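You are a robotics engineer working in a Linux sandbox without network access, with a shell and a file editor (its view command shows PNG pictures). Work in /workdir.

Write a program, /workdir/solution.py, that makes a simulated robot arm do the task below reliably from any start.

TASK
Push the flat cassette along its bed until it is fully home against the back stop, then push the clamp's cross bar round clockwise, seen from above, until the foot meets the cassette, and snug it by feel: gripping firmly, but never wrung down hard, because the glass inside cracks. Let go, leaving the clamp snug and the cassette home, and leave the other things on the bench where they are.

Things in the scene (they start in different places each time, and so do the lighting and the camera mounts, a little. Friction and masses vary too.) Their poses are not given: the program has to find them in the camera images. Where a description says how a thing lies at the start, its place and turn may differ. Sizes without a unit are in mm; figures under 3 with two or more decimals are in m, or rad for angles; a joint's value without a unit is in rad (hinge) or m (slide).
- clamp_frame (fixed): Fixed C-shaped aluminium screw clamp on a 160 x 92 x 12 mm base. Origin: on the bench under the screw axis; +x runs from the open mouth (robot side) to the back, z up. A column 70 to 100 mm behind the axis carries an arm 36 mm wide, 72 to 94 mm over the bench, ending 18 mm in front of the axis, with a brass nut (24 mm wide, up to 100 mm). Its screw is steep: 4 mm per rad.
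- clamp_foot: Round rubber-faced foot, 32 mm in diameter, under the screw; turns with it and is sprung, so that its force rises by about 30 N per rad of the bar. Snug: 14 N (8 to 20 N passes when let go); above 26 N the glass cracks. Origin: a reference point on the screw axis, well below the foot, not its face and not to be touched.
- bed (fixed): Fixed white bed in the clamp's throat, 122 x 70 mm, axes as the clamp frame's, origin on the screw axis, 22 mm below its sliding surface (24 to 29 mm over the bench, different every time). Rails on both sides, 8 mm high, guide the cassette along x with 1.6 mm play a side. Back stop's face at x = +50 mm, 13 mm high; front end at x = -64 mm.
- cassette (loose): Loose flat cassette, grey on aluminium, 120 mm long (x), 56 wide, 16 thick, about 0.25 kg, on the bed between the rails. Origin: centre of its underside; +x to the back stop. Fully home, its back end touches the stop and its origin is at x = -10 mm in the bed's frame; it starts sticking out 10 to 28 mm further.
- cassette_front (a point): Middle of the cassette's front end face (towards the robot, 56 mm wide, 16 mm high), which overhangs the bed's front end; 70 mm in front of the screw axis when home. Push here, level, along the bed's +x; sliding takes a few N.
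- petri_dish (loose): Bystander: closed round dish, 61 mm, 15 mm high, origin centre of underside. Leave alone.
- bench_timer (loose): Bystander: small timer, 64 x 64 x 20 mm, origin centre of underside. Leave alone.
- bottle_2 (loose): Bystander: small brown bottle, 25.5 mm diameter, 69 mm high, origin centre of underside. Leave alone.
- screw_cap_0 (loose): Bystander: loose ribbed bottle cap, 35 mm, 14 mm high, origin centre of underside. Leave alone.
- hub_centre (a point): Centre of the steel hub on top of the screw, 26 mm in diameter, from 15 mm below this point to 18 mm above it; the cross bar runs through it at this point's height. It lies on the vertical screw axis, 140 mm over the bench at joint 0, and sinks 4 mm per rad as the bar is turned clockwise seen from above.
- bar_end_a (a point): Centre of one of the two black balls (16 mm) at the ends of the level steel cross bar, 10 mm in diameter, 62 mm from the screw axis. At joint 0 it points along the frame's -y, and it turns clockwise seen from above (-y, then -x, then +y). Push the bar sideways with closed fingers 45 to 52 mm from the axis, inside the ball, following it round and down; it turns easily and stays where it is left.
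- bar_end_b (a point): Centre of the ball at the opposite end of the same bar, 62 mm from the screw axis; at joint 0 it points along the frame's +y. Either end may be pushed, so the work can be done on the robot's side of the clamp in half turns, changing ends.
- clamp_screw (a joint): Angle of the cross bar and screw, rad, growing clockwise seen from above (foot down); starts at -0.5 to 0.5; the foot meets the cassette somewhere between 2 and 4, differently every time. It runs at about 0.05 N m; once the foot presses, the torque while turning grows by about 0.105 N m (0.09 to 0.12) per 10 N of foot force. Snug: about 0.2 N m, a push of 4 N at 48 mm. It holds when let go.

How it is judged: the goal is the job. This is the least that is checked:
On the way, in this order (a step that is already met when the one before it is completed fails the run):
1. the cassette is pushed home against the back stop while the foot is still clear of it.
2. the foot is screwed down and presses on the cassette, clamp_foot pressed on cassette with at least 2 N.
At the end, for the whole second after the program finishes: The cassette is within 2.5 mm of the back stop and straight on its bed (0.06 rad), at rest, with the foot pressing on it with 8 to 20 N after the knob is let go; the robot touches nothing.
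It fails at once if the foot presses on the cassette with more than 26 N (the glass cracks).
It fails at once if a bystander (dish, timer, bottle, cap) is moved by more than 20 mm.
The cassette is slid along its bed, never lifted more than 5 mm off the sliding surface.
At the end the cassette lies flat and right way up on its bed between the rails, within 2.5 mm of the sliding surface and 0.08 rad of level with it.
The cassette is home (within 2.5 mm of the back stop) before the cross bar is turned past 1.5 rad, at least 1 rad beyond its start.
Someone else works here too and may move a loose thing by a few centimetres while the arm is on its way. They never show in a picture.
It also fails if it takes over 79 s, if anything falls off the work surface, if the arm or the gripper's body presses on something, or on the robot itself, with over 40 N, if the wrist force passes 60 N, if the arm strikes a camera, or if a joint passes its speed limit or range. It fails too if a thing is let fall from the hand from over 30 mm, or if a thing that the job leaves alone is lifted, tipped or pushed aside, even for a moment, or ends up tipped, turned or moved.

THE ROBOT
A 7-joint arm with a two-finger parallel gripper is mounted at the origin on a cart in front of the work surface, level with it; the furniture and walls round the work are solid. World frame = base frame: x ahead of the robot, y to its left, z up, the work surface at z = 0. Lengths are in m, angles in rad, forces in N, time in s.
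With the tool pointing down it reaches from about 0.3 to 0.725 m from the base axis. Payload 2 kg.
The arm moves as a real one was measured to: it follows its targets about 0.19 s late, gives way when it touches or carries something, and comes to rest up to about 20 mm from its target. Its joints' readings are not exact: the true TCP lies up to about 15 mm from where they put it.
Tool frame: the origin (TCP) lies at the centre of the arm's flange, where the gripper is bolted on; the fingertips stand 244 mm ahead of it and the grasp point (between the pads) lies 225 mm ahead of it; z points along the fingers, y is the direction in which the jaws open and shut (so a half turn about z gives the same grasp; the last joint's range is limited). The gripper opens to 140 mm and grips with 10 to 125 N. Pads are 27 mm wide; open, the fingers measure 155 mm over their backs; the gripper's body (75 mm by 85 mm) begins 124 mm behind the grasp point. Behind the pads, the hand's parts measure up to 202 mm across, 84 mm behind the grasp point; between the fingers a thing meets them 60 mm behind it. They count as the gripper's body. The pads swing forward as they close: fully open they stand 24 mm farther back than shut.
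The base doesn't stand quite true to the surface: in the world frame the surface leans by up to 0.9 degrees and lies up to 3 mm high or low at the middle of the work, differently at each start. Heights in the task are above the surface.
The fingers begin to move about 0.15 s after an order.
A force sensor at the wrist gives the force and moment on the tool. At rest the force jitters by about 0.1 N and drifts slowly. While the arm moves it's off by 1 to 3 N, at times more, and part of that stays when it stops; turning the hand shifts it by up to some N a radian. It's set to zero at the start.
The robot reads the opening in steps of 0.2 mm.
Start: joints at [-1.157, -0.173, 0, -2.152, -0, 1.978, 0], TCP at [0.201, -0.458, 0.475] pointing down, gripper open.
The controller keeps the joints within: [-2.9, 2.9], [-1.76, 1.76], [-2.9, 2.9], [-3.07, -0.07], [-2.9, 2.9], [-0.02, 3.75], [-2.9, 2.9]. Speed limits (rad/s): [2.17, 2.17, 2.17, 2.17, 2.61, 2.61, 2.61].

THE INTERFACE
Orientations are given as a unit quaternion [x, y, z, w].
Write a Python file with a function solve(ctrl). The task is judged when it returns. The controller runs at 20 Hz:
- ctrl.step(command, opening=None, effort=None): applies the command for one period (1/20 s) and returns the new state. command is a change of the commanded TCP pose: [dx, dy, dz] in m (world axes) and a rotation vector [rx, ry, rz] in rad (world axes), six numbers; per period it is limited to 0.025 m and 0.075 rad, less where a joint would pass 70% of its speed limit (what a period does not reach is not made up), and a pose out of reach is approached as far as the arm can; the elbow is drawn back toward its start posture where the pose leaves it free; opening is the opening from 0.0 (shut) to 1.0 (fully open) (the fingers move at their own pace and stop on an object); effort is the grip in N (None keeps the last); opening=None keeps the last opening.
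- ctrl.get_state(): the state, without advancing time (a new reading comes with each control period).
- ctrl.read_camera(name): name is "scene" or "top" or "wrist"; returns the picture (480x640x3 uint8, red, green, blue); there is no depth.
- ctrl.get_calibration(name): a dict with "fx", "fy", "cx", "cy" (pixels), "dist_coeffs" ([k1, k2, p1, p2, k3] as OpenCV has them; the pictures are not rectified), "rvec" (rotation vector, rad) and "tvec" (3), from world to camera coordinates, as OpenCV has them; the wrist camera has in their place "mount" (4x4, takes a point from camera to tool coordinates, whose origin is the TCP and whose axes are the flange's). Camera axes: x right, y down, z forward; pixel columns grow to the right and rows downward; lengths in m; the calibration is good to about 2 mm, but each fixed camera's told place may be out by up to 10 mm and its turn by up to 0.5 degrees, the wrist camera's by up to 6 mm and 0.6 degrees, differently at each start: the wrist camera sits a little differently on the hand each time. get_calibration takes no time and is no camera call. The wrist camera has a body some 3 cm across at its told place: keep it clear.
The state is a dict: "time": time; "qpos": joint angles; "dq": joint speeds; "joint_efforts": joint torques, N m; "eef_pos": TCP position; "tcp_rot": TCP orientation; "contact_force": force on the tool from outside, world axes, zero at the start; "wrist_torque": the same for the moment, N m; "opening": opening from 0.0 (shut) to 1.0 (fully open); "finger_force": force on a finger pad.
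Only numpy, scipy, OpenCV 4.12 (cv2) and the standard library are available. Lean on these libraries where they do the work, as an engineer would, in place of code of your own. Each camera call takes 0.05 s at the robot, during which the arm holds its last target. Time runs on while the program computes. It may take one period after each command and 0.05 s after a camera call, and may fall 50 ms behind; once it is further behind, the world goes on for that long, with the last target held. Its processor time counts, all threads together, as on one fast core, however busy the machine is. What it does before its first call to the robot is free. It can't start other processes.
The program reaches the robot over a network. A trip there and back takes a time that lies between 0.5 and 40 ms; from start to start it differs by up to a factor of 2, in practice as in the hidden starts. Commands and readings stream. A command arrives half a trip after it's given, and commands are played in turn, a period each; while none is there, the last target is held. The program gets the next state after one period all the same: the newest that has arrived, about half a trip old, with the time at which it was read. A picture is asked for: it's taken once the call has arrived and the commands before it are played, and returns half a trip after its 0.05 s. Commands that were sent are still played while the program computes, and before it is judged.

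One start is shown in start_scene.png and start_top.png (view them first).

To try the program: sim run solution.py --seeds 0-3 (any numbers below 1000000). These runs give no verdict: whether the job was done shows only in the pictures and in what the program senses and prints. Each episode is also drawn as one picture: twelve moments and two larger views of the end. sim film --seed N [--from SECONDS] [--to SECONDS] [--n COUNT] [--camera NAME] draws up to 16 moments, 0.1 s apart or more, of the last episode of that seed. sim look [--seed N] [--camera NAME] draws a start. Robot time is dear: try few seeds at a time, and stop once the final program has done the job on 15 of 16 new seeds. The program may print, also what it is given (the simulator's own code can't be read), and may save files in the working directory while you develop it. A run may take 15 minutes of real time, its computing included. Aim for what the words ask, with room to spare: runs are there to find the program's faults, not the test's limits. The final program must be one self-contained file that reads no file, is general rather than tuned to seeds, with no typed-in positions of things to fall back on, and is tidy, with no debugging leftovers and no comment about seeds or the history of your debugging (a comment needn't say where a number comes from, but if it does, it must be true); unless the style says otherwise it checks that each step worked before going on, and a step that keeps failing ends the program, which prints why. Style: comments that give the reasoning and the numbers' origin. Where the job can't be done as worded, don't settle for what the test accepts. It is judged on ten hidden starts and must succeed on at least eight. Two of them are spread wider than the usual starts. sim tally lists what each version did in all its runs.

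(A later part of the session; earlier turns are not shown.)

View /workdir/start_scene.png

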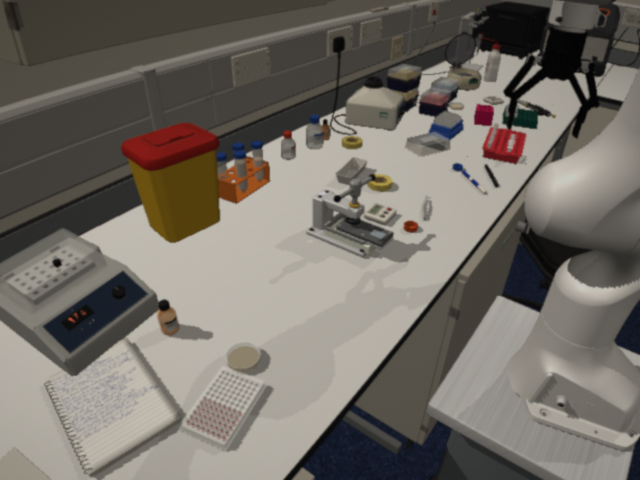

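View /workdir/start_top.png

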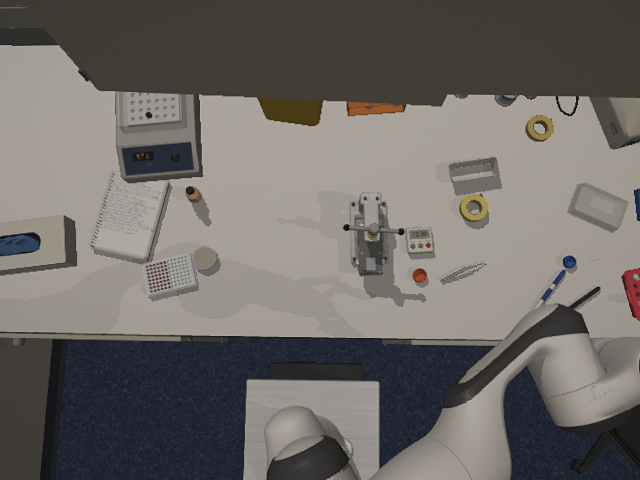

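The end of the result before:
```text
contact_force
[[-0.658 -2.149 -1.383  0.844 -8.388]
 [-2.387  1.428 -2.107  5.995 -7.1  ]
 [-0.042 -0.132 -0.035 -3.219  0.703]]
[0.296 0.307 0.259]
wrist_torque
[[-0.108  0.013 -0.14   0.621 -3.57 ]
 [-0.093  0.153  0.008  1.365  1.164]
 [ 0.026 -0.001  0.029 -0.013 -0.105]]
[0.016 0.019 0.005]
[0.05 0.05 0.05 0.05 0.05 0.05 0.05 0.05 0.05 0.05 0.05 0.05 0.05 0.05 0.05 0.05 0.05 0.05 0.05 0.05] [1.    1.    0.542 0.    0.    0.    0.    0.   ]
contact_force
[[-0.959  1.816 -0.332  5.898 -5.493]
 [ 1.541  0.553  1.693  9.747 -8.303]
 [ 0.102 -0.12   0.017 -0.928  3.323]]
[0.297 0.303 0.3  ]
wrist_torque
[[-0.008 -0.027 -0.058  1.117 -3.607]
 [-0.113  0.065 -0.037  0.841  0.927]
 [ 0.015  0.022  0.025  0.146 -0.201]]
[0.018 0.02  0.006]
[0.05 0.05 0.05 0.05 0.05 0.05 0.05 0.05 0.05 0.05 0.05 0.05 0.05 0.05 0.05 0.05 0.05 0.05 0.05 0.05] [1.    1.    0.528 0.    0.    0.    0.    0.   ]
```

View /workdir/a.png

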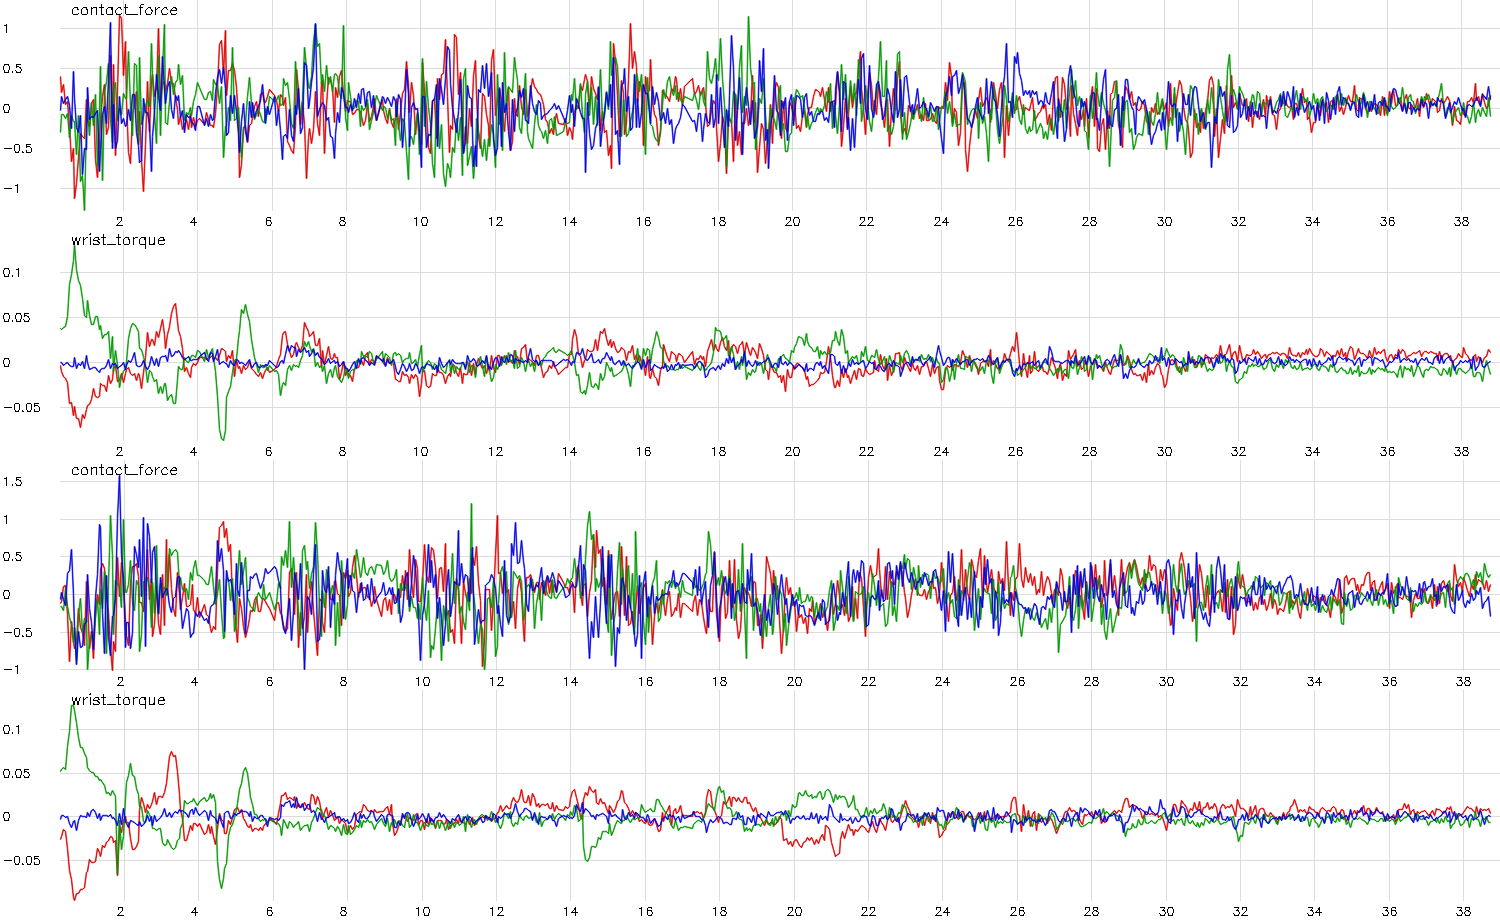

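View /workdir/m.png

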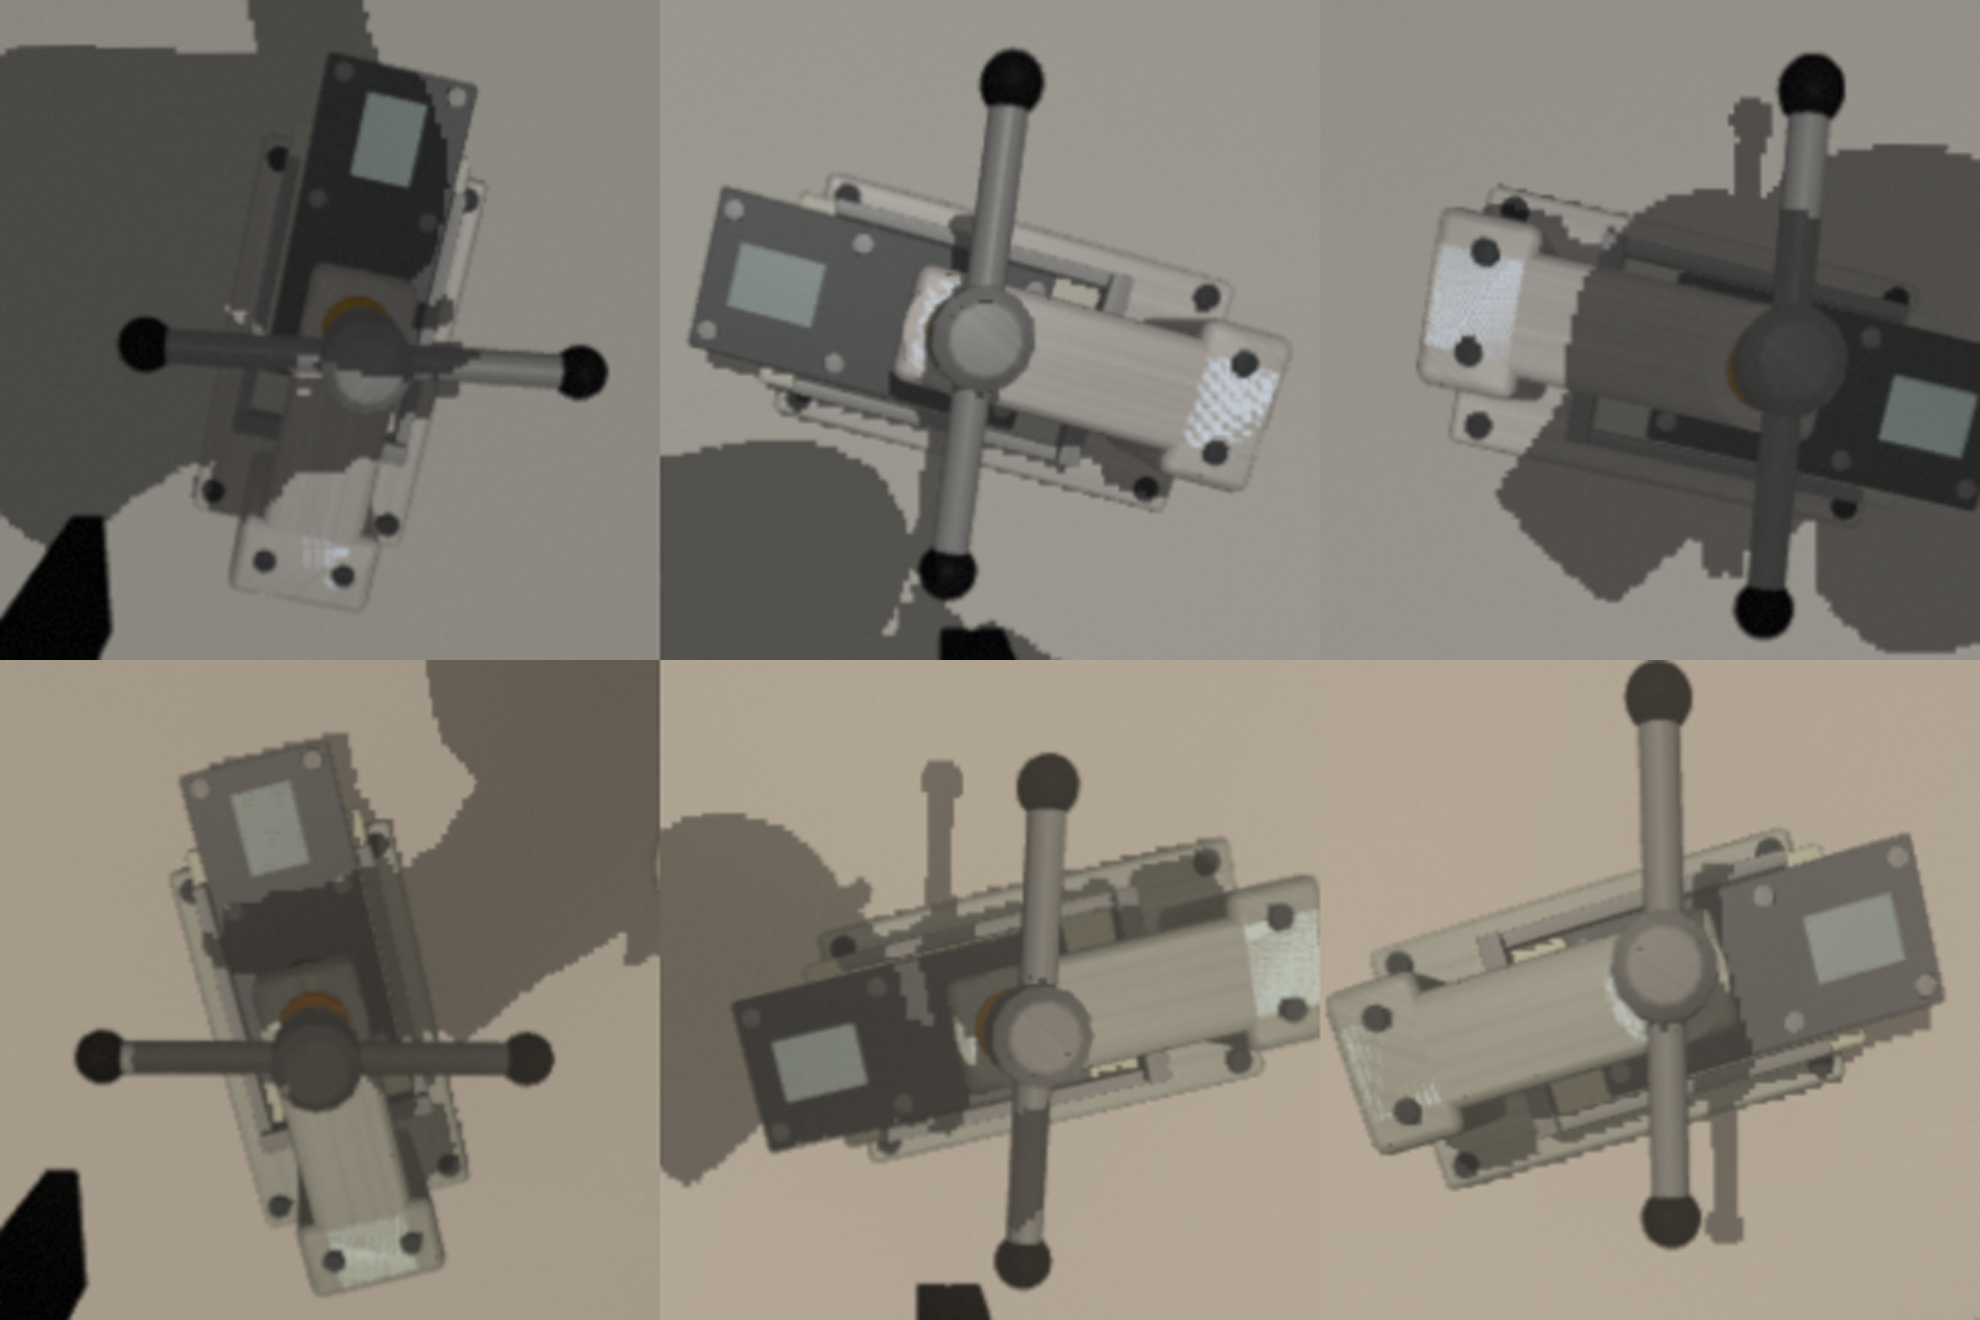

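```bash
cd /workdir; cat > a3.py <<'E'
import pickle,numpy as np,cv2
from scipy.spatial.transform import Rotation as Ro
from scipy.optimize import least_squares
np.set_printoptions(precision=2,suppress=True,linewidth=150)
org=[(210,110),(250,60),(200,20)]
# zoomed-picture clicks: ballA(-y), ballB, bolt-y, bolt+y, window corners(front-y,front+y,back+y,back-y), cassette front corners (-y,+y)
C={'02d3a':[[(146,344),(580,372),(264,561),(343,576),(368,92),(428,106),(409,187),(350,174),(329,52),(479,87)],
 [(947,572),(1012,81),(1214,452),(1244,363),(726,309),(742,241),(827,262),(811,328),(689,344),(723,186)],
 [(1812,87),(1763,609),(1485,251),(1468,352),(1976,391),(1961,458),(1878,441),(1893,374),None,None]],
 '4b519':[[(102,1056),(527,1058),(334,1261),(411,1242),(230,795),(289,780),(310,861),(250,876),(179,776),(327,739)],
 [(1023,1261),(1049,784),(1293,1009),(1280,916),(787,1103),(771,1040),(852,1023),(868,1085),(772,1152),(732,1002)],
 [(1658,694),(1671,1219),(1377,1017),(1407,1111),(1890,893),(1906,962),(1820,983),(1804,915),(1910,833),(1944,1000)]]}
for row,(n,cl) in enumerate(C.items()):
    D=pickle.load(open(f'd/p1_{n}.pkl','rb')); cal=D['wrist'][1]
    K=np.array([[cal['fx'],0,cal['cx']],[0,cal['fy'],cal['cy']],[0,0,1]])
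    def proj(P,s,m):
        T=np.eye(4);T[:3,:3]=Ro.from_quat(s['tcp_rot']).as_matrix();T[:3,3]=s['eef_pos']
        d=np.eye(4);d[:3,:3]=Ro.from_rotvec(m[3:]).as_matrix();d[:3,3]=m[:3]
        W=np.linalg.inv(T@cal['mount']@d)
        return cv2.projectPoints(P@W[:3,:3].T+W[:3,3],np.zeros(3),np.zeros(3),K,cal['dist_coeffs'])[0][:,0]
    def res(x):
        P=x[6:].reshape(-1,3);r=[]
        for v,(vi,c) in enumerate(zip((0,2,3),cl)):
            uv=proj(P,D['views'][vi][1],x[:6])
            for k,p in enumerate(c):
                if p: r+=list(uv[k]-((np.array(p)-[660*v,660*row]+.5)/3-.5+org[v]))
        r+=list(x[:3]/.003*.5)+list(x[3:6]/.005*.5); r.append((np.linalg.norm(P[0]-P[1])-.124)/.0002)
        return np.array(r)
    x=least_squares(res,np.r_[np.zeros(6),np.tile(D['hub']-[0,0,.05],10)],x_scale=.01).x
    print('rms',res(x).std(),'mount',x[:6]*1e3); P=x[6:].reshape(-1,3); h=(P[0]+P[1])/2; print(h*1e3,D['hub']*1e3)
    b=(P[2]+P[3])/2-h; psi=np.arctan2(b[1],b[0]); Q=Ro.from_euler('z',-psi).apply(P-h); th=-np.arctan2(Q[0,1],Q[0,0])-np.pi/2
    print(psi,th);print((Q+[0,0,.14-.004*th])*1e3)
E
python3 a3.py
```

```text
rms 0.3093664161292138 mount [-2.1  -2.11 -0.18  7.52  4.89 -3.97]
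[533.76 -40.39 151.89] [534.7  -33.29 140.  ]
-0.2363881245719361 -0.14651809483847922
[[  9.05 -61.33 142.05]
 [ -9.05  61.33 139.12]
 [ 87.96 -14.36  89.29]
 [ 88.08  14.36  88.4 ]
 [-77.23 -12.85  32.29]
 [-77.13  10.62  35.66]
 [-47.07  11.32  32.72]
 [-46.78 -12.01  31.34]
 [-88.67 -29.36  24.38]
 [-88.02  27.21  33.06]]
rms 0.37984422209062385 mount [  3.56  -1.58   0.8    7.31   3.59 -12.43]
[561.8   82.51 145.49] [545.7  100.99 140.  ]
0.24896294826577348 0.2396103104576086
[[-14.71 -60.21 140.97]
 [ 14.71  60.21 137.11]
 [ 87.89 -14.4   87.03]
 [ 89.17  14.4   82.57]
 [-80.   -14.66  36.71]
 [-80.33   8.5   37.41]
 [-50.06   8.45  38.83]
 [-49.58 -14.49  39.49]
 [-90.55 -31.54  36.04]
 [-91.46  24.7   33.78]]
```

```bash
cd /workdir; cat > solution.py <<'E'
"""Push the cassette home, then snug the screw clamp on it by feel.

1. The top camera finds the clamp roughly. Wrist pictures from both sides then place it
   in the arm's own coordinates, which cancels the errors of joint readings and mount.
2. The shut fingers push the cassette until the stop is felt; a picture confirms it.
3. They push one end of the cross bar until just before the foot can land, change ends,
   and push on until the torque shows that the foot has landed and is snug.

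Units are m, rad, N and s. "The brief" is the task description.
"""
from collections import deque, namedtuple
from itertools import combinations

import cv2
import numpy as np
from scipy.optimize import least_squares
from scipy.spatial.transform import Rotation

DT = 0.05
UP = np.array([0.0, 0.0, 1.0])

# Clamp and cassette, from the brief (clamp frame: x to the back, z up from the bench).
BAR_HEIGHT = 0.140
PITCH = 0.004
BAR_RADIUS = 0.005
BALL_ARM = 0.062
BALL_RADIUS = 0.008
FRONT_HOME = -0.070             # x of the cassette's front face when it is home
CASSETTE_TOP = 0.0425           # mid-range bed (24 to 29 mm) plus 16 mm
CASSETTE_HALF_WIDTH = 0.028
RUNNING_TORQUE = 0.05
FORCE_PER_RAD = 30.0
TORQUE_PER_N = 0.0105
SNUG = 14.0

# Landmarks that the brief does not list, measured in wrist pictures.
BOLTS = np.array([[0.085, -0.014, 0.096], [0.085, 0.014, 0.096]])   # on top of the column
BOLT_RADIUS = 0.0042
WINDOW_FROM, WINDOW_TO = 0.011, 0.041    # pale window, behind the cassette's front face
WINDOW_HALF_WIDTH = 0.0113

# The shut fingers: length and width from the brief, thickness from wrist pictures.
TIP = np.array([0.0, 0.0, 0.244])
FINGER_HALF_WIDTH = 0.0135
FINGER_HALF_THICKNESS = 0.0072

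# Fingertip heights over the bench.
TRAVEL_Z = 0.21     # 50 mm over the hub's top, for up to 15 mm of reading error
HOVER_Z = 0.18      # enough once the wrist camera has placed the clamp
PUSH_Z = 0.029      # 11 to 16 mm down the cassette's face, yet over timer, dish and cap


class Failure(Exception):
    """A step did not work; the message says why."""


def turn(yaw):
    return Rotation.from_rotvec(yaw * UP)


def heading(yaw):
    return np.array([np.cos(yaw), np.sin(yaw), 0.0])


def wrap(angle):
    return (angle + np.pi) % (2 * np.pi) - np.pi


# ----------------------------------------------------------------------------- the arm

class Arm:
    """Steers the shut fingertips, pointing down, and feels what they touch."""

    LAG_STEPS = 4       # the arm follows 0.19 s late

    def __init__(self, ctrl):
        self.ctrl = ctrl
        self._read(ctrl.get_state())
        self.sent_pos, self.sent_rot = self.pos, self.rot
        self.goal, self.goal_yaw = self.tip, self.yaw
        self.past = deque([(self.goal, self.goal_yaw)] * self.LAG_STEPS, self.LAG_STEPS)
        self.trim = np.zeros(6)
        self.error = np.zeros(6)
        self.in_air = True
        self.air_terms, self.air_wrench = [], []
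        self.offset = np.zeros((3, 6))
        self.zero = np.zeros(6)

    def _read(self, state):
        self.time = state["time"]
        self.pos = np.array(state["eef_pos"])
        self.rot = Rotation.from_quat(state["tcp_rot"])
        self.tip = self.pos + self.rot.apply(TIP)
        x_axis = self.rot.apply([1.0, 0.0, 0.0])
        self.yaw = np.arctan2(x_axis[1], x_axis[0])
        self.raw = np.r_[state["contact_force"], state["wrist_torque"]]
        self.terms = np.array([1.0, np.cos(self.yaw), np.sin(self.yaw)])

    @staticmethod
    def _pointing_down(yaw):
        return turn(yaw) * Rotation.from_rotvec([np.pi, 0.0, 0.0])

    def step(self, tip, yaw):
        """One period towards the given fingertip place and hand yaw.

        Joint friction leaves the arm some 5 mm and 0.02 rad short of its target (seen in
        free moves). A PI trim removes that; it compares the arm with the goal of one lag
        ago, so that the lag itself does not wind it up.
        """
        due_tip, due_yaw = self.past[0]
        self.error = np.r_[due_tip - self.tip,
                           (self._pointing_down(due_yaw) * self.rot.inv()).as_rotvec()]
        error = np.clip(self.error, -0.008, 0.008)
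        limit = np.repeat([0.025, 0.05], 3)
        self.trim = np.clip(self.trim + np.repeat([3.5, 2.0], 3) * DT * error, -limit, limit)
        trim = self.trim + np.repeat([0.8, 0.0], 3) * error
        rot = Rotation.from_rotvec(trim[3:]) * self._pointing_down(yaw)
        pos = tip + trim[:3] - rot.apply(TIP)
        command = np.r_[pos - self.sent_pos, (rot * self.sent_rot.inv()).as_rotvec()]
        self._read(self.ctrl.step(command, opening=0.0, effort=60.0))
        self.sent_pos, self.sent_rot = pos, rot
        self.goal, self.goal_yaw = np.array(tip), yaw
        self.past.append((self.goal, yaw))
        if self.in_air:
            self.air_terms.append(self.terms)
            self.air_wrench.append(self.raw)

    def move(self, tip, yaw=None, speed=0.2, stop=None):
        """A smooth straight move. Returns False if stop() cut it short."""
        start, start_yaw = self.goal, self.goal_yaw
        yaw = start_yaw if yaw is None else yaw
        # This profile peaks at 1.5 times its mean rate; 0.9 rad/s keeps the peak
        # under the controller's 1.5 rad/s.
        duration = max(np.linalg.norm(tip - start) / speed, abs(yaw - start_yaw) / 0.9, 0.4)
        for u in np.linspace(0.0, 1.0, int(duration / DT) + 2)[1:]:
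            u = u * u * (3 - 2 * u)
            self.step(start + u * (tip - start), start_yaw + u * (yaw - start_yaw))
            if stop is not None and stop():
                return False
        return True

    def hold(self, duration):
        for _ in range(round(duration / DT)):
            self.step(self.goal, self.goal_yaw)

    def settle(self, tolerance=0.0015, timeout=1.5):
        self.hold(0.3)
        end = self.time + timeout
        while np.linalg.norm(self.error[:3]) > tolerance and self.time < end:
            self.hold(DT)

    def halt(self):
        """Give up the part of the goal that the arm has not reached yet."""
        self.goal = self.tip
        self.past.extend([(self.goal, self.goal_yaw)] * self.LAG_STEPS)

    def tare(self):
        """Zero the sensor; the fingers must be free.

        Its offset turns with the hand, so it is a sinusoid of the yaw, fitted here to
        the readings in the air. What remains is averaged away on the spot.
        """
        self.offset = np.linalg.lstsq(np.array(self.air_terms), np.array(self.air_wrench),
                                      rcond=None)[0]
        self.zero = np.zeros(6)
        readings = []
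        for _ in range(6):
            self.hold(DT)
            readings.append(self.wrench())
        self.zero = np.mean(readings, axis=0)

    def wrench(self):
        return self.raw - self.terms @ self.offset - self.zero

    def force_at(self, point):
        """The force on the fingers, given where they touch.

        Its level part is taken from the wrist moments: over the fingers' length their
        noise in motion (0.02 N m, seen in free moves) is 0.1 N, against 0.3 N and more
        for the force readings themselves.
        """
        _, _, fz, mx, my, _ = self.wrench()
        rx, ry, rz = point - self.pos
        return np.array([(my + rx * fz) / rz, (ry * fz - mx) / rz, fz])


# ------------------------------------------------------------------------------ vision

class Camera:
    """A calibrated camera; rot and pos take camera to world coordinates."""

    def __init__(self, calibration, rot, pos):
        c = calibration
        self.matrix = np.array([[c["fx"], 0, c["cx"]], [0, c["fy"], c["cy"]], [0, 0, 1.0]])
        self.dist = np.array(c["dist_coeffs"], float)
        self.rot, self.pos = rot, pos

    def project(self, points):
        local = (np.atleast_2d(points) - self.pos) @ self.rot
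        return cv2.projectPoints(local, np.zeros(3), np.zeros(3), self.matrix, self.dist)[0][:, 0]

    def at_height(self, pixels, z):
        flat = cv2.undistortPoints(np.array(pixels, float).reshape(-1, 1, 2),
                                   self.matrix, self.dist)[:, 0]
        rays = np.c_[flat, np.ones(len(flat))] @ self.rot.T
        return self.pos + rays * (z - self.pos[2]) / rays[:, 2:]


class Picture:
    """Scores how well outlines fit a picture, by the contrast across them.

    Contrast is a ratio of brightness, so it is the same in the arm's shadow as in the
    light, and it saturates, so a whole faint outline beats part of a strong one.
    """

    def __init__(self, rgb):
        self.colour = np.log(cv2.GaussianBlur(rgb.astype(np.float32), (0, 0), 0.6) + 8.0)
        self.grey = self.colour.mean(axis=2)

    @staticmethod
    def _contrasts(image, edge, outward, reach):
        """Outside minus inside at each edge point, for all shifts up to reach pixels."""
        size = (2 * reach + 1, 2 * reach + 1)
        outward = outward / np.linalg.norm(outward, axis=1, keepdims=True)
        for point, normal in zip(edge, 1.2 * outward):
            yield (cv2.getRectSubPix(image, size, tuple(point + normal))
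                   - cv2.getRectSubPix(image, size, tuple(point - normal)))

    def dark_disc(self, camera, centre, radius, reach, ball=False):
        """Score map, -1 to 1, of a dark level disc or ball near the given place."""
        axis = centre - camera.pos if ball else UP
        across = np.linalg.svd(axis[None])[2][1:]
        angles = np.linspace(0, 2 * np.pi, 16, endpoint=False)
        edge = camera.project(centre + radius * np.c_[np.cos(angles), np.sin(angles)] @ across)
        steps = self._contrasts(self.grey, edge, edge - edge.mean(axis=0), reach)
        return sum(np.tanh(step / (0.6 if ball else 0.3)) for step in steps) / len(edge)

    def edges(self, camera, points, normals, reach):
        """Score map, 0 to 1, of edges that may be lighter or darker on either side."""
        edge = camera.project(points)
        outward = camera.project(points + 0.001 * normals) - edge
        steps = self._contrasts(self.colour, edge, outward, reach)
        return sum(np.tanh(np.sqrt(cv2.transform(step * step, np.full((1, 3), 1 / 3))) / 0.2)
                   for step in steps) / len(edge)


def peak(scores):
    """A score map's best value and its sub-pixel shift from the map's middle."""
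    _, best, _, (u, v) = cv2.minMaxLoc(scores[1:-1, 1:-1])
    shift = np.array([u, v]) + 1.0 - len(scores) // 2
    for k, (a, b, c) in enumerate((scores[v + 1, u:u + 3], scores[v:v + 3, u + 1])):
        shift[k] += np.clip(0.5 * (c - a) / max(2 * b - a - c, 1e-6), -0.5, 0.5)
    return best, shift


def cassette_outline():
    """Points and normals on the top of a cassette that is home: window, front, sides."""
    points, normals = [], []
    for side in (-1, 1):
        for x in np.linspace(WINDOW_FROM + 0.003, WINDOW_TO - 0.003, 6):
            points += [(x, side * WINDOW_HALF_WIDTH), (x - 0.01, side * CASSETTE_HALF_WIDTH)]
            normals += [(0, 1, 0)] * 2
    for y in np.linspace(-0.8, 0.8, 8):
        points += [(WINDOW_FROM, y * WINDOW_HALF_WIDTH), (WINDOW_TO, y * WINDOW_HALF_WIDTH),
                   (0, y * CASSETTE_HALF_WIDTH)]
        normals += [(1, 0, 0)] * 3
    points = np.c_[points, np.zeros(len(points))] + [FRONT_HOME, 0, CASSETTE_TOP]
    return points, np.array(normals, float)


def ball_centres(angle):
    """Ends a and b of the bar, in the clamp's frame."""
    arm = BALL_ARM * heading(-np.pi / 2 - angle)
    return np.array([arm, -arm]) + (BAR_HEIGHT - PITCH * angle) * UP


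def survey(ctrl):
    """Places where the top camera may see the clamp, best first: (origin, yaw, bar angle).

    The clamp is two black balls a bar's length apart with two dark bolts behind them.
    """
    calibration = ctrl.get_calibration("top")
    rot = Rotation.from_rotvec(calibration["rvec"]).as_matrix().T
    camera = Camera(calibration, rot, -rot @ calibration["tvec"])
    picture = Picture(ctrl.read_camera("top"))
    middle, reach = np.array([320.0, 240.0]), 320
    scores = picture.dark_disc(camera, camera.at_height(middle, BAR_HEIGHT)[0],
                               BALL_RADIUS, reach, ball=True)
    rows, columns = np.nonzero((scores == cv2.dilate(scores, np.ones((7, 7)))) & (scores > 0.35))
    spots = camera.at_height(np.c_[columns, rows] - reach + middle, BAR_HEIGHT)
    balls = [(spot, score) for spot, score in zip(spots, scores[rows, columns])
             if spot[0] > 0.25 and np.hypot(*spot[:2]) < 0.8]
    found = []
    for (a, score_a), (b, score_b) in combinations(sorted(balls, key=lambda s: s[0][1]), 2):
        if abs(np.linalg.norm(b - a) - 2 * BALL_ARM) > 0.008:
            continue
        origin = (a + b) / 2 - BAR_HEIGHT * UP
        across = np.arctan2(b[1] - a[1], b[0] - a[0]) - np.pi / 2
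        # The bar starts within 0.5 rad of square; twice that is searched.
        angles = np.linspace(-1.0, 1.0, 67)
        fits = [sum(picture.dark_disc(camera, bolt, BOLT_RADIUS, 1)
                    for bolt in origin + turn(across + angle).apply(BOLTS)).max() / 2
                for angle in angles]
        angle = angles[np.argmax(fits)]
        found.append((min(score_a, score_b) + max(fits), origin, across + angle, angle))
    found.sort(key=lambda f: -f[0])
    print([(round(float(f[0]), 2), f[1].round(3), round(f[2], 2), round(f[3], 2)) for f in found])  #DEV
    return [f[1:] for f in found]


View = namedtuple("View", "rot pos pixels")


class Clamp:
    """The clamp's pose in the arm's coordinates, refined by every wrist picture."""

    def __init__(self, ctrl, arm, origin, yaw, angle):
        self.ctrl, self.arm = ctrl, arm
        self.calibration = ctrl.get_calibration("wrist")
        self.pose = np.r_[origin, 0.0, 0.0, yaw]     # origin and rotation vector
        self.mount_error = np.zeros(6)
        self.angle = angle      # of the cross bar
        self.gap = 0.019        # between cassette and back stop; starts at 10 to 28 mm
        self.views, self.angles = [], []

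    @property
    def yaw(self):
        return self.pose[5]

    @property
    def axes(self):
        return Rotation.from_rotvec(self.pose[3:])

    def to_world(self, points):
        return self.pose[:3] + self.axes.apply(points)

    def to_local(self, points):
        return self.axes.inv().apply(points - self.pose[:3])

    def _camera(self, view, mount_error):
        mount = np.array(self.calibration["mount"])
        rot = view.rot @ mount[:3, :3] @ Rotation.from_rotvec(mount_error[3:]).as_matrix()
        return Camera(self.calibration, rot, view.pos + view.rot @ (mount[:3, 3] + mount_error[:3]))

    def _adjust(self):
        """Fit clamp pose, camera mount and each view's bar angle to all views' landmarks."""
        def residuals(x):
            axes = Rotation.from_rotvec(x[3:6])
            # A landmark is good to about half a pixel. Lean and mount error are held to
            # roughly half the bounds that the brief gives for them.
            rows = [x[3:5] / 0.008, x[6:9] / 0.003, x[9:12] / 0.005]
            for view, angle in zip(self.views, x[12:]):
                points = x[:3] + axes.apply(np.r_[ball_centres(angle), BOLTS])
                rows.append((self._camera(view, x[6:12]).project(points) - view.pixels).ravel() / 0.5)
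            return np.concatenate(rows)

        fit = least_squares(residuals, np.r_[self.pose, self.mount_error, self.angles],
                            method="lm", x_scale=0.01, ftol=1e-4)
        return fit.x, 0.5 * np.abs(fit.fun[8:]).max()

    def _measure(self):
        """Take one wrist picture and learn from it. Returns whether it showed everything."""
        picture = Picture(self.ctrl.read_camera("wrist"))
        state = self.ctrl.get_state()
        view = View(Rotation.from_quat(state["tcp_rot"]).as_matrix(), np.array(state["eef_pos"]), None)
        camera = self._camera(view, self.mount_error)

        # The four landmarks are sought together first, as the top camera's guess may be
        # 40 mm (45 pixels) out, and then each by itself within 10 pixels of that.
        reach, near = 55, 10
        points = self.to_world(np.r_[ball_centres(self.angle), BOLTS])
        maps = ([picture.dark_disc(camera, p, BALL_RADIUS, reach, ball=True) for p in points[:2]]
                + [picture.dark_disc(camera, p, BOLT_RADIUS, reach) for p in points[2:]])
        together = sum(cv2.dilate(m, np.ones((near + 1, near + 1))) for m in maps)
        common = np.round(peak(cv2.blur(together, (5, 5))[near:-near, near:-near])[1])
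        window = (2 * near + 1, 2 * near + 1)
        scores, shifts = zip(*(peak(cv2.getRectSubPix(m, window, tuple(common + reach))) for m in maps))
        print('  marks', np.round(scores, 2), common, np.round(shifts, 1).ravel())  #DEV
        if min(scores) < 0.3:
            return False
        self.views.append(view._replace(pixels=camera.project(points) + common + shifts))
        self.angles.append(self.angle)
        x, misfit = self._adjust()
        if misfit > 3.0:
            print('  misfit', misfit)  #DEV
            del self.views[-1], self.angles[-1]
            return False
        self.pose, self.mount_error, self.angles = x[:6], x[6:12], list(x[12:])
        self.angle = self.angles[-1]

        # The cassette is measured against this same picture's landmarks.
        camera = self._camera(view, self.mount_error)
        outline, normals = cassette_outline()
        outline = self.to_world(outline - [self.gap, 0, 0])
        score, shift = peak(picture.edges(camera, outline, self.axes.apply(normals), 40))
        middle = outline.mean(axis=0)
        seen = camera.at_height(camera.project(middle) + shift, middle[2])[0]
        along, sideways, _ = self.axes.inv().apply(seen - middle)
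        print(f'  t={self.arm.time:.1f} pose', (self.pose * 1e3).round(1), 'mount', (self.mount_error * 1e3).round(1), f'misfit {misfit:.2f} angle {self.angle:.3f} cas {score:.2f} gap {(self.gap - along) * 1e3:.1f} side {sideways * 1e3:.1f}')  #DEV
        if score < 0.35 or abs(sideways) > 0.006:
            return False
        self.gap -= along
        return True

    def look(self, side):
        """Look down on the clamp with the hand at its left (+1) or right (-1).

        The camera sits 84 mm off the fingers, so with the hand 90 mm to the side it is
        over the screw, and the fingers hide nothing. A retry moves the hand's shadow.
        """
        for along in (0.0, -0.025, 0.02):
            place = self.to_world([along, side * 0.09, TRAVEL_Z])
            self.arm.move(place, self.yaw + side * np.pi / 2)
            self.arm.settle(tolerance=0.003, timeout=0.5)
            self.arm.hold(0.15)
            if self._measure():
                return True
        return False

    def inspect(self, side):
        if not self.look(side):
            raise Failure("the wrist camera cannot make out the clamp and the cassette")


def find_clamp(ctrl, arm):
    for _ in range(2):
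        for candidate in survey(ctrl)[:2]:
            clamp = Clamp(ctrl, arm, *candidate)
            if clamp.look(-1):
                # From opposite sides the camera mount's error has opposite signs.
                clamp.inspect(+1)
                return clamp
    raise Failure("the clamp was not found")


# ------------------------------------------------------------------------ the cassette

def lower(arm, place, speed):
    """Bring the fingers down to place. Returns False, from back up, if they met something."""
    above = arm.goal
    arm.tare()
    arm.in_air = False
    if arm.move(place, speed=speed, stop=lambda: arm.wrench()[2] > 4.0):
        arm.settle()
        return True
    arm.halt()
    lift(arm, above[2])
    return False


def lift(arm, z):
    arm.move(np.r_[arm.goal[:2], z], speed=0.15)
    arm.in_air = True


def push_cassette(arm, clamp):
    """Push with the fingers' narrow side, which keeps the wide linkage clear of the bar."""
    def place(face_x, z=PUSH_Z):
        return clamp.to_world([face_x - FINGER_HALF_WIDTH, 0.0, z])

    # 30 mm of room, in case somebody draws the cassette out after the last picture.
    face_x = FRONT_HOME - clamp.gap - 0.03
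    arm.move(place(face_x, HOVER_Z), clamp.yaw)
    if not lower(arm, place(face_x), speed=0.09):
        return
    arm.tare()
    forward = heading(clamp.yaw)
    # Sliding takes a few N, so 9 N is the stop. The last 15 mm are taken slowly, and the
    # goal ends 10 mm beyond home because the arm gives way.
    while face_x < FRONT_HOME + 0.01:
        face_x += DT * (0.03 if face_x < FRONT_HOME - 0.015 else 0.012)
        arm.step(place(face_x), clamp.yaw)
        push = -arm.force_at(arm.tip + 0.007 * UP) @ forward
        if push > 9.0:
            break
    print(f'  push {push:.1f} at', (clamp.to_local(arm.tip) * 1e3 + [13.5, 0, 0]).round(1), f't={arm.time:.1f}')  #DEV
    arm.halt()
    arm.move(arm.goal - 0.015 * forward, speed=0.04)
    lift(arm, place(face_x, HOVER_Z)[2])


def seat_cassette(arm, clamp):
    for _ in range(3):
        push_cassette(arm, clamp)
        clamp.inspect(-1)
        if clamp.gap < 0.0018:      # 2.5 mm is allowed; the rest is for the camera's error
            return
    raise Failure(f"the cassette stays {clamp.gap * 1e3:.1f} mm short of the stop")


# --------------------------------------------------------------------------- the screw

class Stroke:
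    """One push of one end of the bar.

    The hand turns with the bar and is skewed, so that always the same edge of the
    fingers touches: the lever is then known, and the rest stays clear of the ball.
    """

    LEVER = 0.048
    SKEW = 0.3
    DEPTH = 0.013       # fingertips under the bar's axis; at 4.5 rad still 15 mm over the frame
    EDGE = np.array([-FINGER_HALF_WIDTH, -FINGER_HALF_THICKNESS, 0.0])      # tool frame

    def __init__(self, arm, clamp, end):
        self.arm, self.clamp = arm, clamp
        self.zero = -np.pi / 2 if end == "a" else np.pi / 2     # the end's bearing at angle 0
        self.goal = clamp.angle
        self.angles, self.torques = [], []

    def pose(self, angle, z=None):
        """Fingertip place and hand yaw that touch the bar's back when it is at angle."""
        bearing = self.zero - angle
        yaw = bearing + np.pi / 2 - self.SKEW
        edge = self.LEVER * heading(bearing) + BAR_RADIUS * heading(bearing + np.pi / 2)
        z = BAR_HEIGHT - PITCH * angle - self.DEPTH if z is None else z
        tip = edge - turn(yaw).apply(self.EDGE * [1, -1, -1]) + z * UP
        return self.clamp.to_world(tip), self.clamp.yaw + yaw

    def feel(self):
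        """The bar's angle, were the fingers touching it, and the torque they put on it."""
        arm, clamp = self.arm, self.clamp
        edge = arm.tip + arm.rot.apply(self.EDGE) + self.DEPTH * UP
        x, y, _ = clamp.to_local(edge)
        angle = self.zero - np.arctan2(y, x) + np.arcsin(BAR_RADIUS / np.hypot(x, y))
        fx, fy, fz = clamp.axes.inv().apply(arm.force_at(edge))
        # Pressing down on a screw this steep helps to turn it.
        return self.goal + wrap(angle - self.goal), x * fy - y * fx + PITCH * fz

    def engage(self):
        """Set the fingers down 0.25 rad (12 mm) behind the bar."""
        self.goal = self.clamp.angle - 0.25
        self.arm.move(*self.pose(self.goal, HOVER_Z))
        self.arm.settle(tolerance=0.003)
        if not lower(self.arm, self.pose(self.goal)[0], speed=0.06):
            return False
        self.arm.tare()
        return True

    def advance(self, rate):
        self.goal += rate * DT
        self.arm.step(*self.pose(self.goal))
        angle, torque = self.feel()
        self.angles.append(angle)
        self.torques.append(torque)
        if hasattr(self.arm.ctrl, 'note'): self.arm.ctrl.note(angle=angle, torque=torque, goal=self.goal, loc=self.clamp.to_local(self.arm.tip + self.arm.rot.apply(self.EDGE)), w=self.arm.wrench())  #DEV

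    def release(self):
        """Back off the bar before lifting, so that the fingers do not drag it."""
        for _ in range(12):
            self.advance(-0.5)
        self.arm.hold(0.2)
        self.clamp.angle = max(self.angles)
        lift(self.arm, self.pose(self.goal, HOVER_Z)[0][2])


def solve(ctrl):
    arm = Arm(ctrl)
    clamp = find_clamp(ctrl, arm)
    seat_cassette(arm, clamp)
    s = Stroke(arm, clamp, "a")
    assert s.engage()
    while s.goal < 1.75:
        s.advance(0.5)
    for _ in range(4): s.advance(0)
    s.release()
    print('angle', clamp.angle, arm.time)
    clamp.inspect(+1)
    s = Stroke(arm, clamp, "b")
    assert s.engage()
    while s.goal < 4.7:
        s.advance(0.3)
        if np.mean(s.torques[-3:]) > 0.18: break
    s.release()
    print('angle', clamp.angle, arm.time)
    clamp.inspect(-1)
E
cat > wrap.txt <<'E'

_solve=solve
def solve(ctrl):
    import pickle,uuid,traceback
    np.set_printoptions(suppress=True,linewidth=200)
    class P:
        log=[];pics=[]
        def step(s,c,**k):
            r=ctrl.step(c,**k); s.log.append(dict(r,cmd=np.array(c))); return r
        def note(s,**k): s.log[-1].update(k)
        def get_state(s): return ctrl.get_state()
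        def get_calibration(s,n): return ctrl.get_calibration(n)
        def read_camera(s,n):
            i=ctrl.read_camera(n); s.pics.append((n,i,ctrl.get_calibration(n),ctrl.get_state())); return i
    p=P()
    try: _solve(p)
    except Exception: print(traceback.format_exc())
    n=uuid.uuid4().hex[:5];print('log',n);pickle.dump((p.log,p.pics),open(f'd/r_{n}.pkl','wb'))
E
cat > t0.py <<'E'
import pickle,numpy as np,cv2,time
import solution as S
np.set_printoptions(suppress=True,linewidth=200)
class C:
    def get_calibration(s,n): return s.D[n][1]
    def read_camera(s,n): return s.im
    def get_state(s): return s.st
    time=0
c=C()
for n in ('02d3a','4b519'):
    c.D=pickle.load(open(f'd/p1_{n}.pkl','rb')); c.im=c.D['top'][0]
    t=time.time();f=S.survey(c);print(time.time()-t); k=S.Clamp(c,c,*f[0])
    for v in (2,3,0,1):
        c.im,c.st=c.D['views'][v]; t=time.time();print(k._measure(),time.time()-t)
for i in range(1,13):
    c.im=cv2.imread(f'pics/look_{i}.png')[:,:,::-1]; S.survey(c)
c.im=cv2.imread(f'start_top.png')[:,:,::-1]; S.survey(c)
E
python3 t0.py | sed 's/np.float64//g'
```

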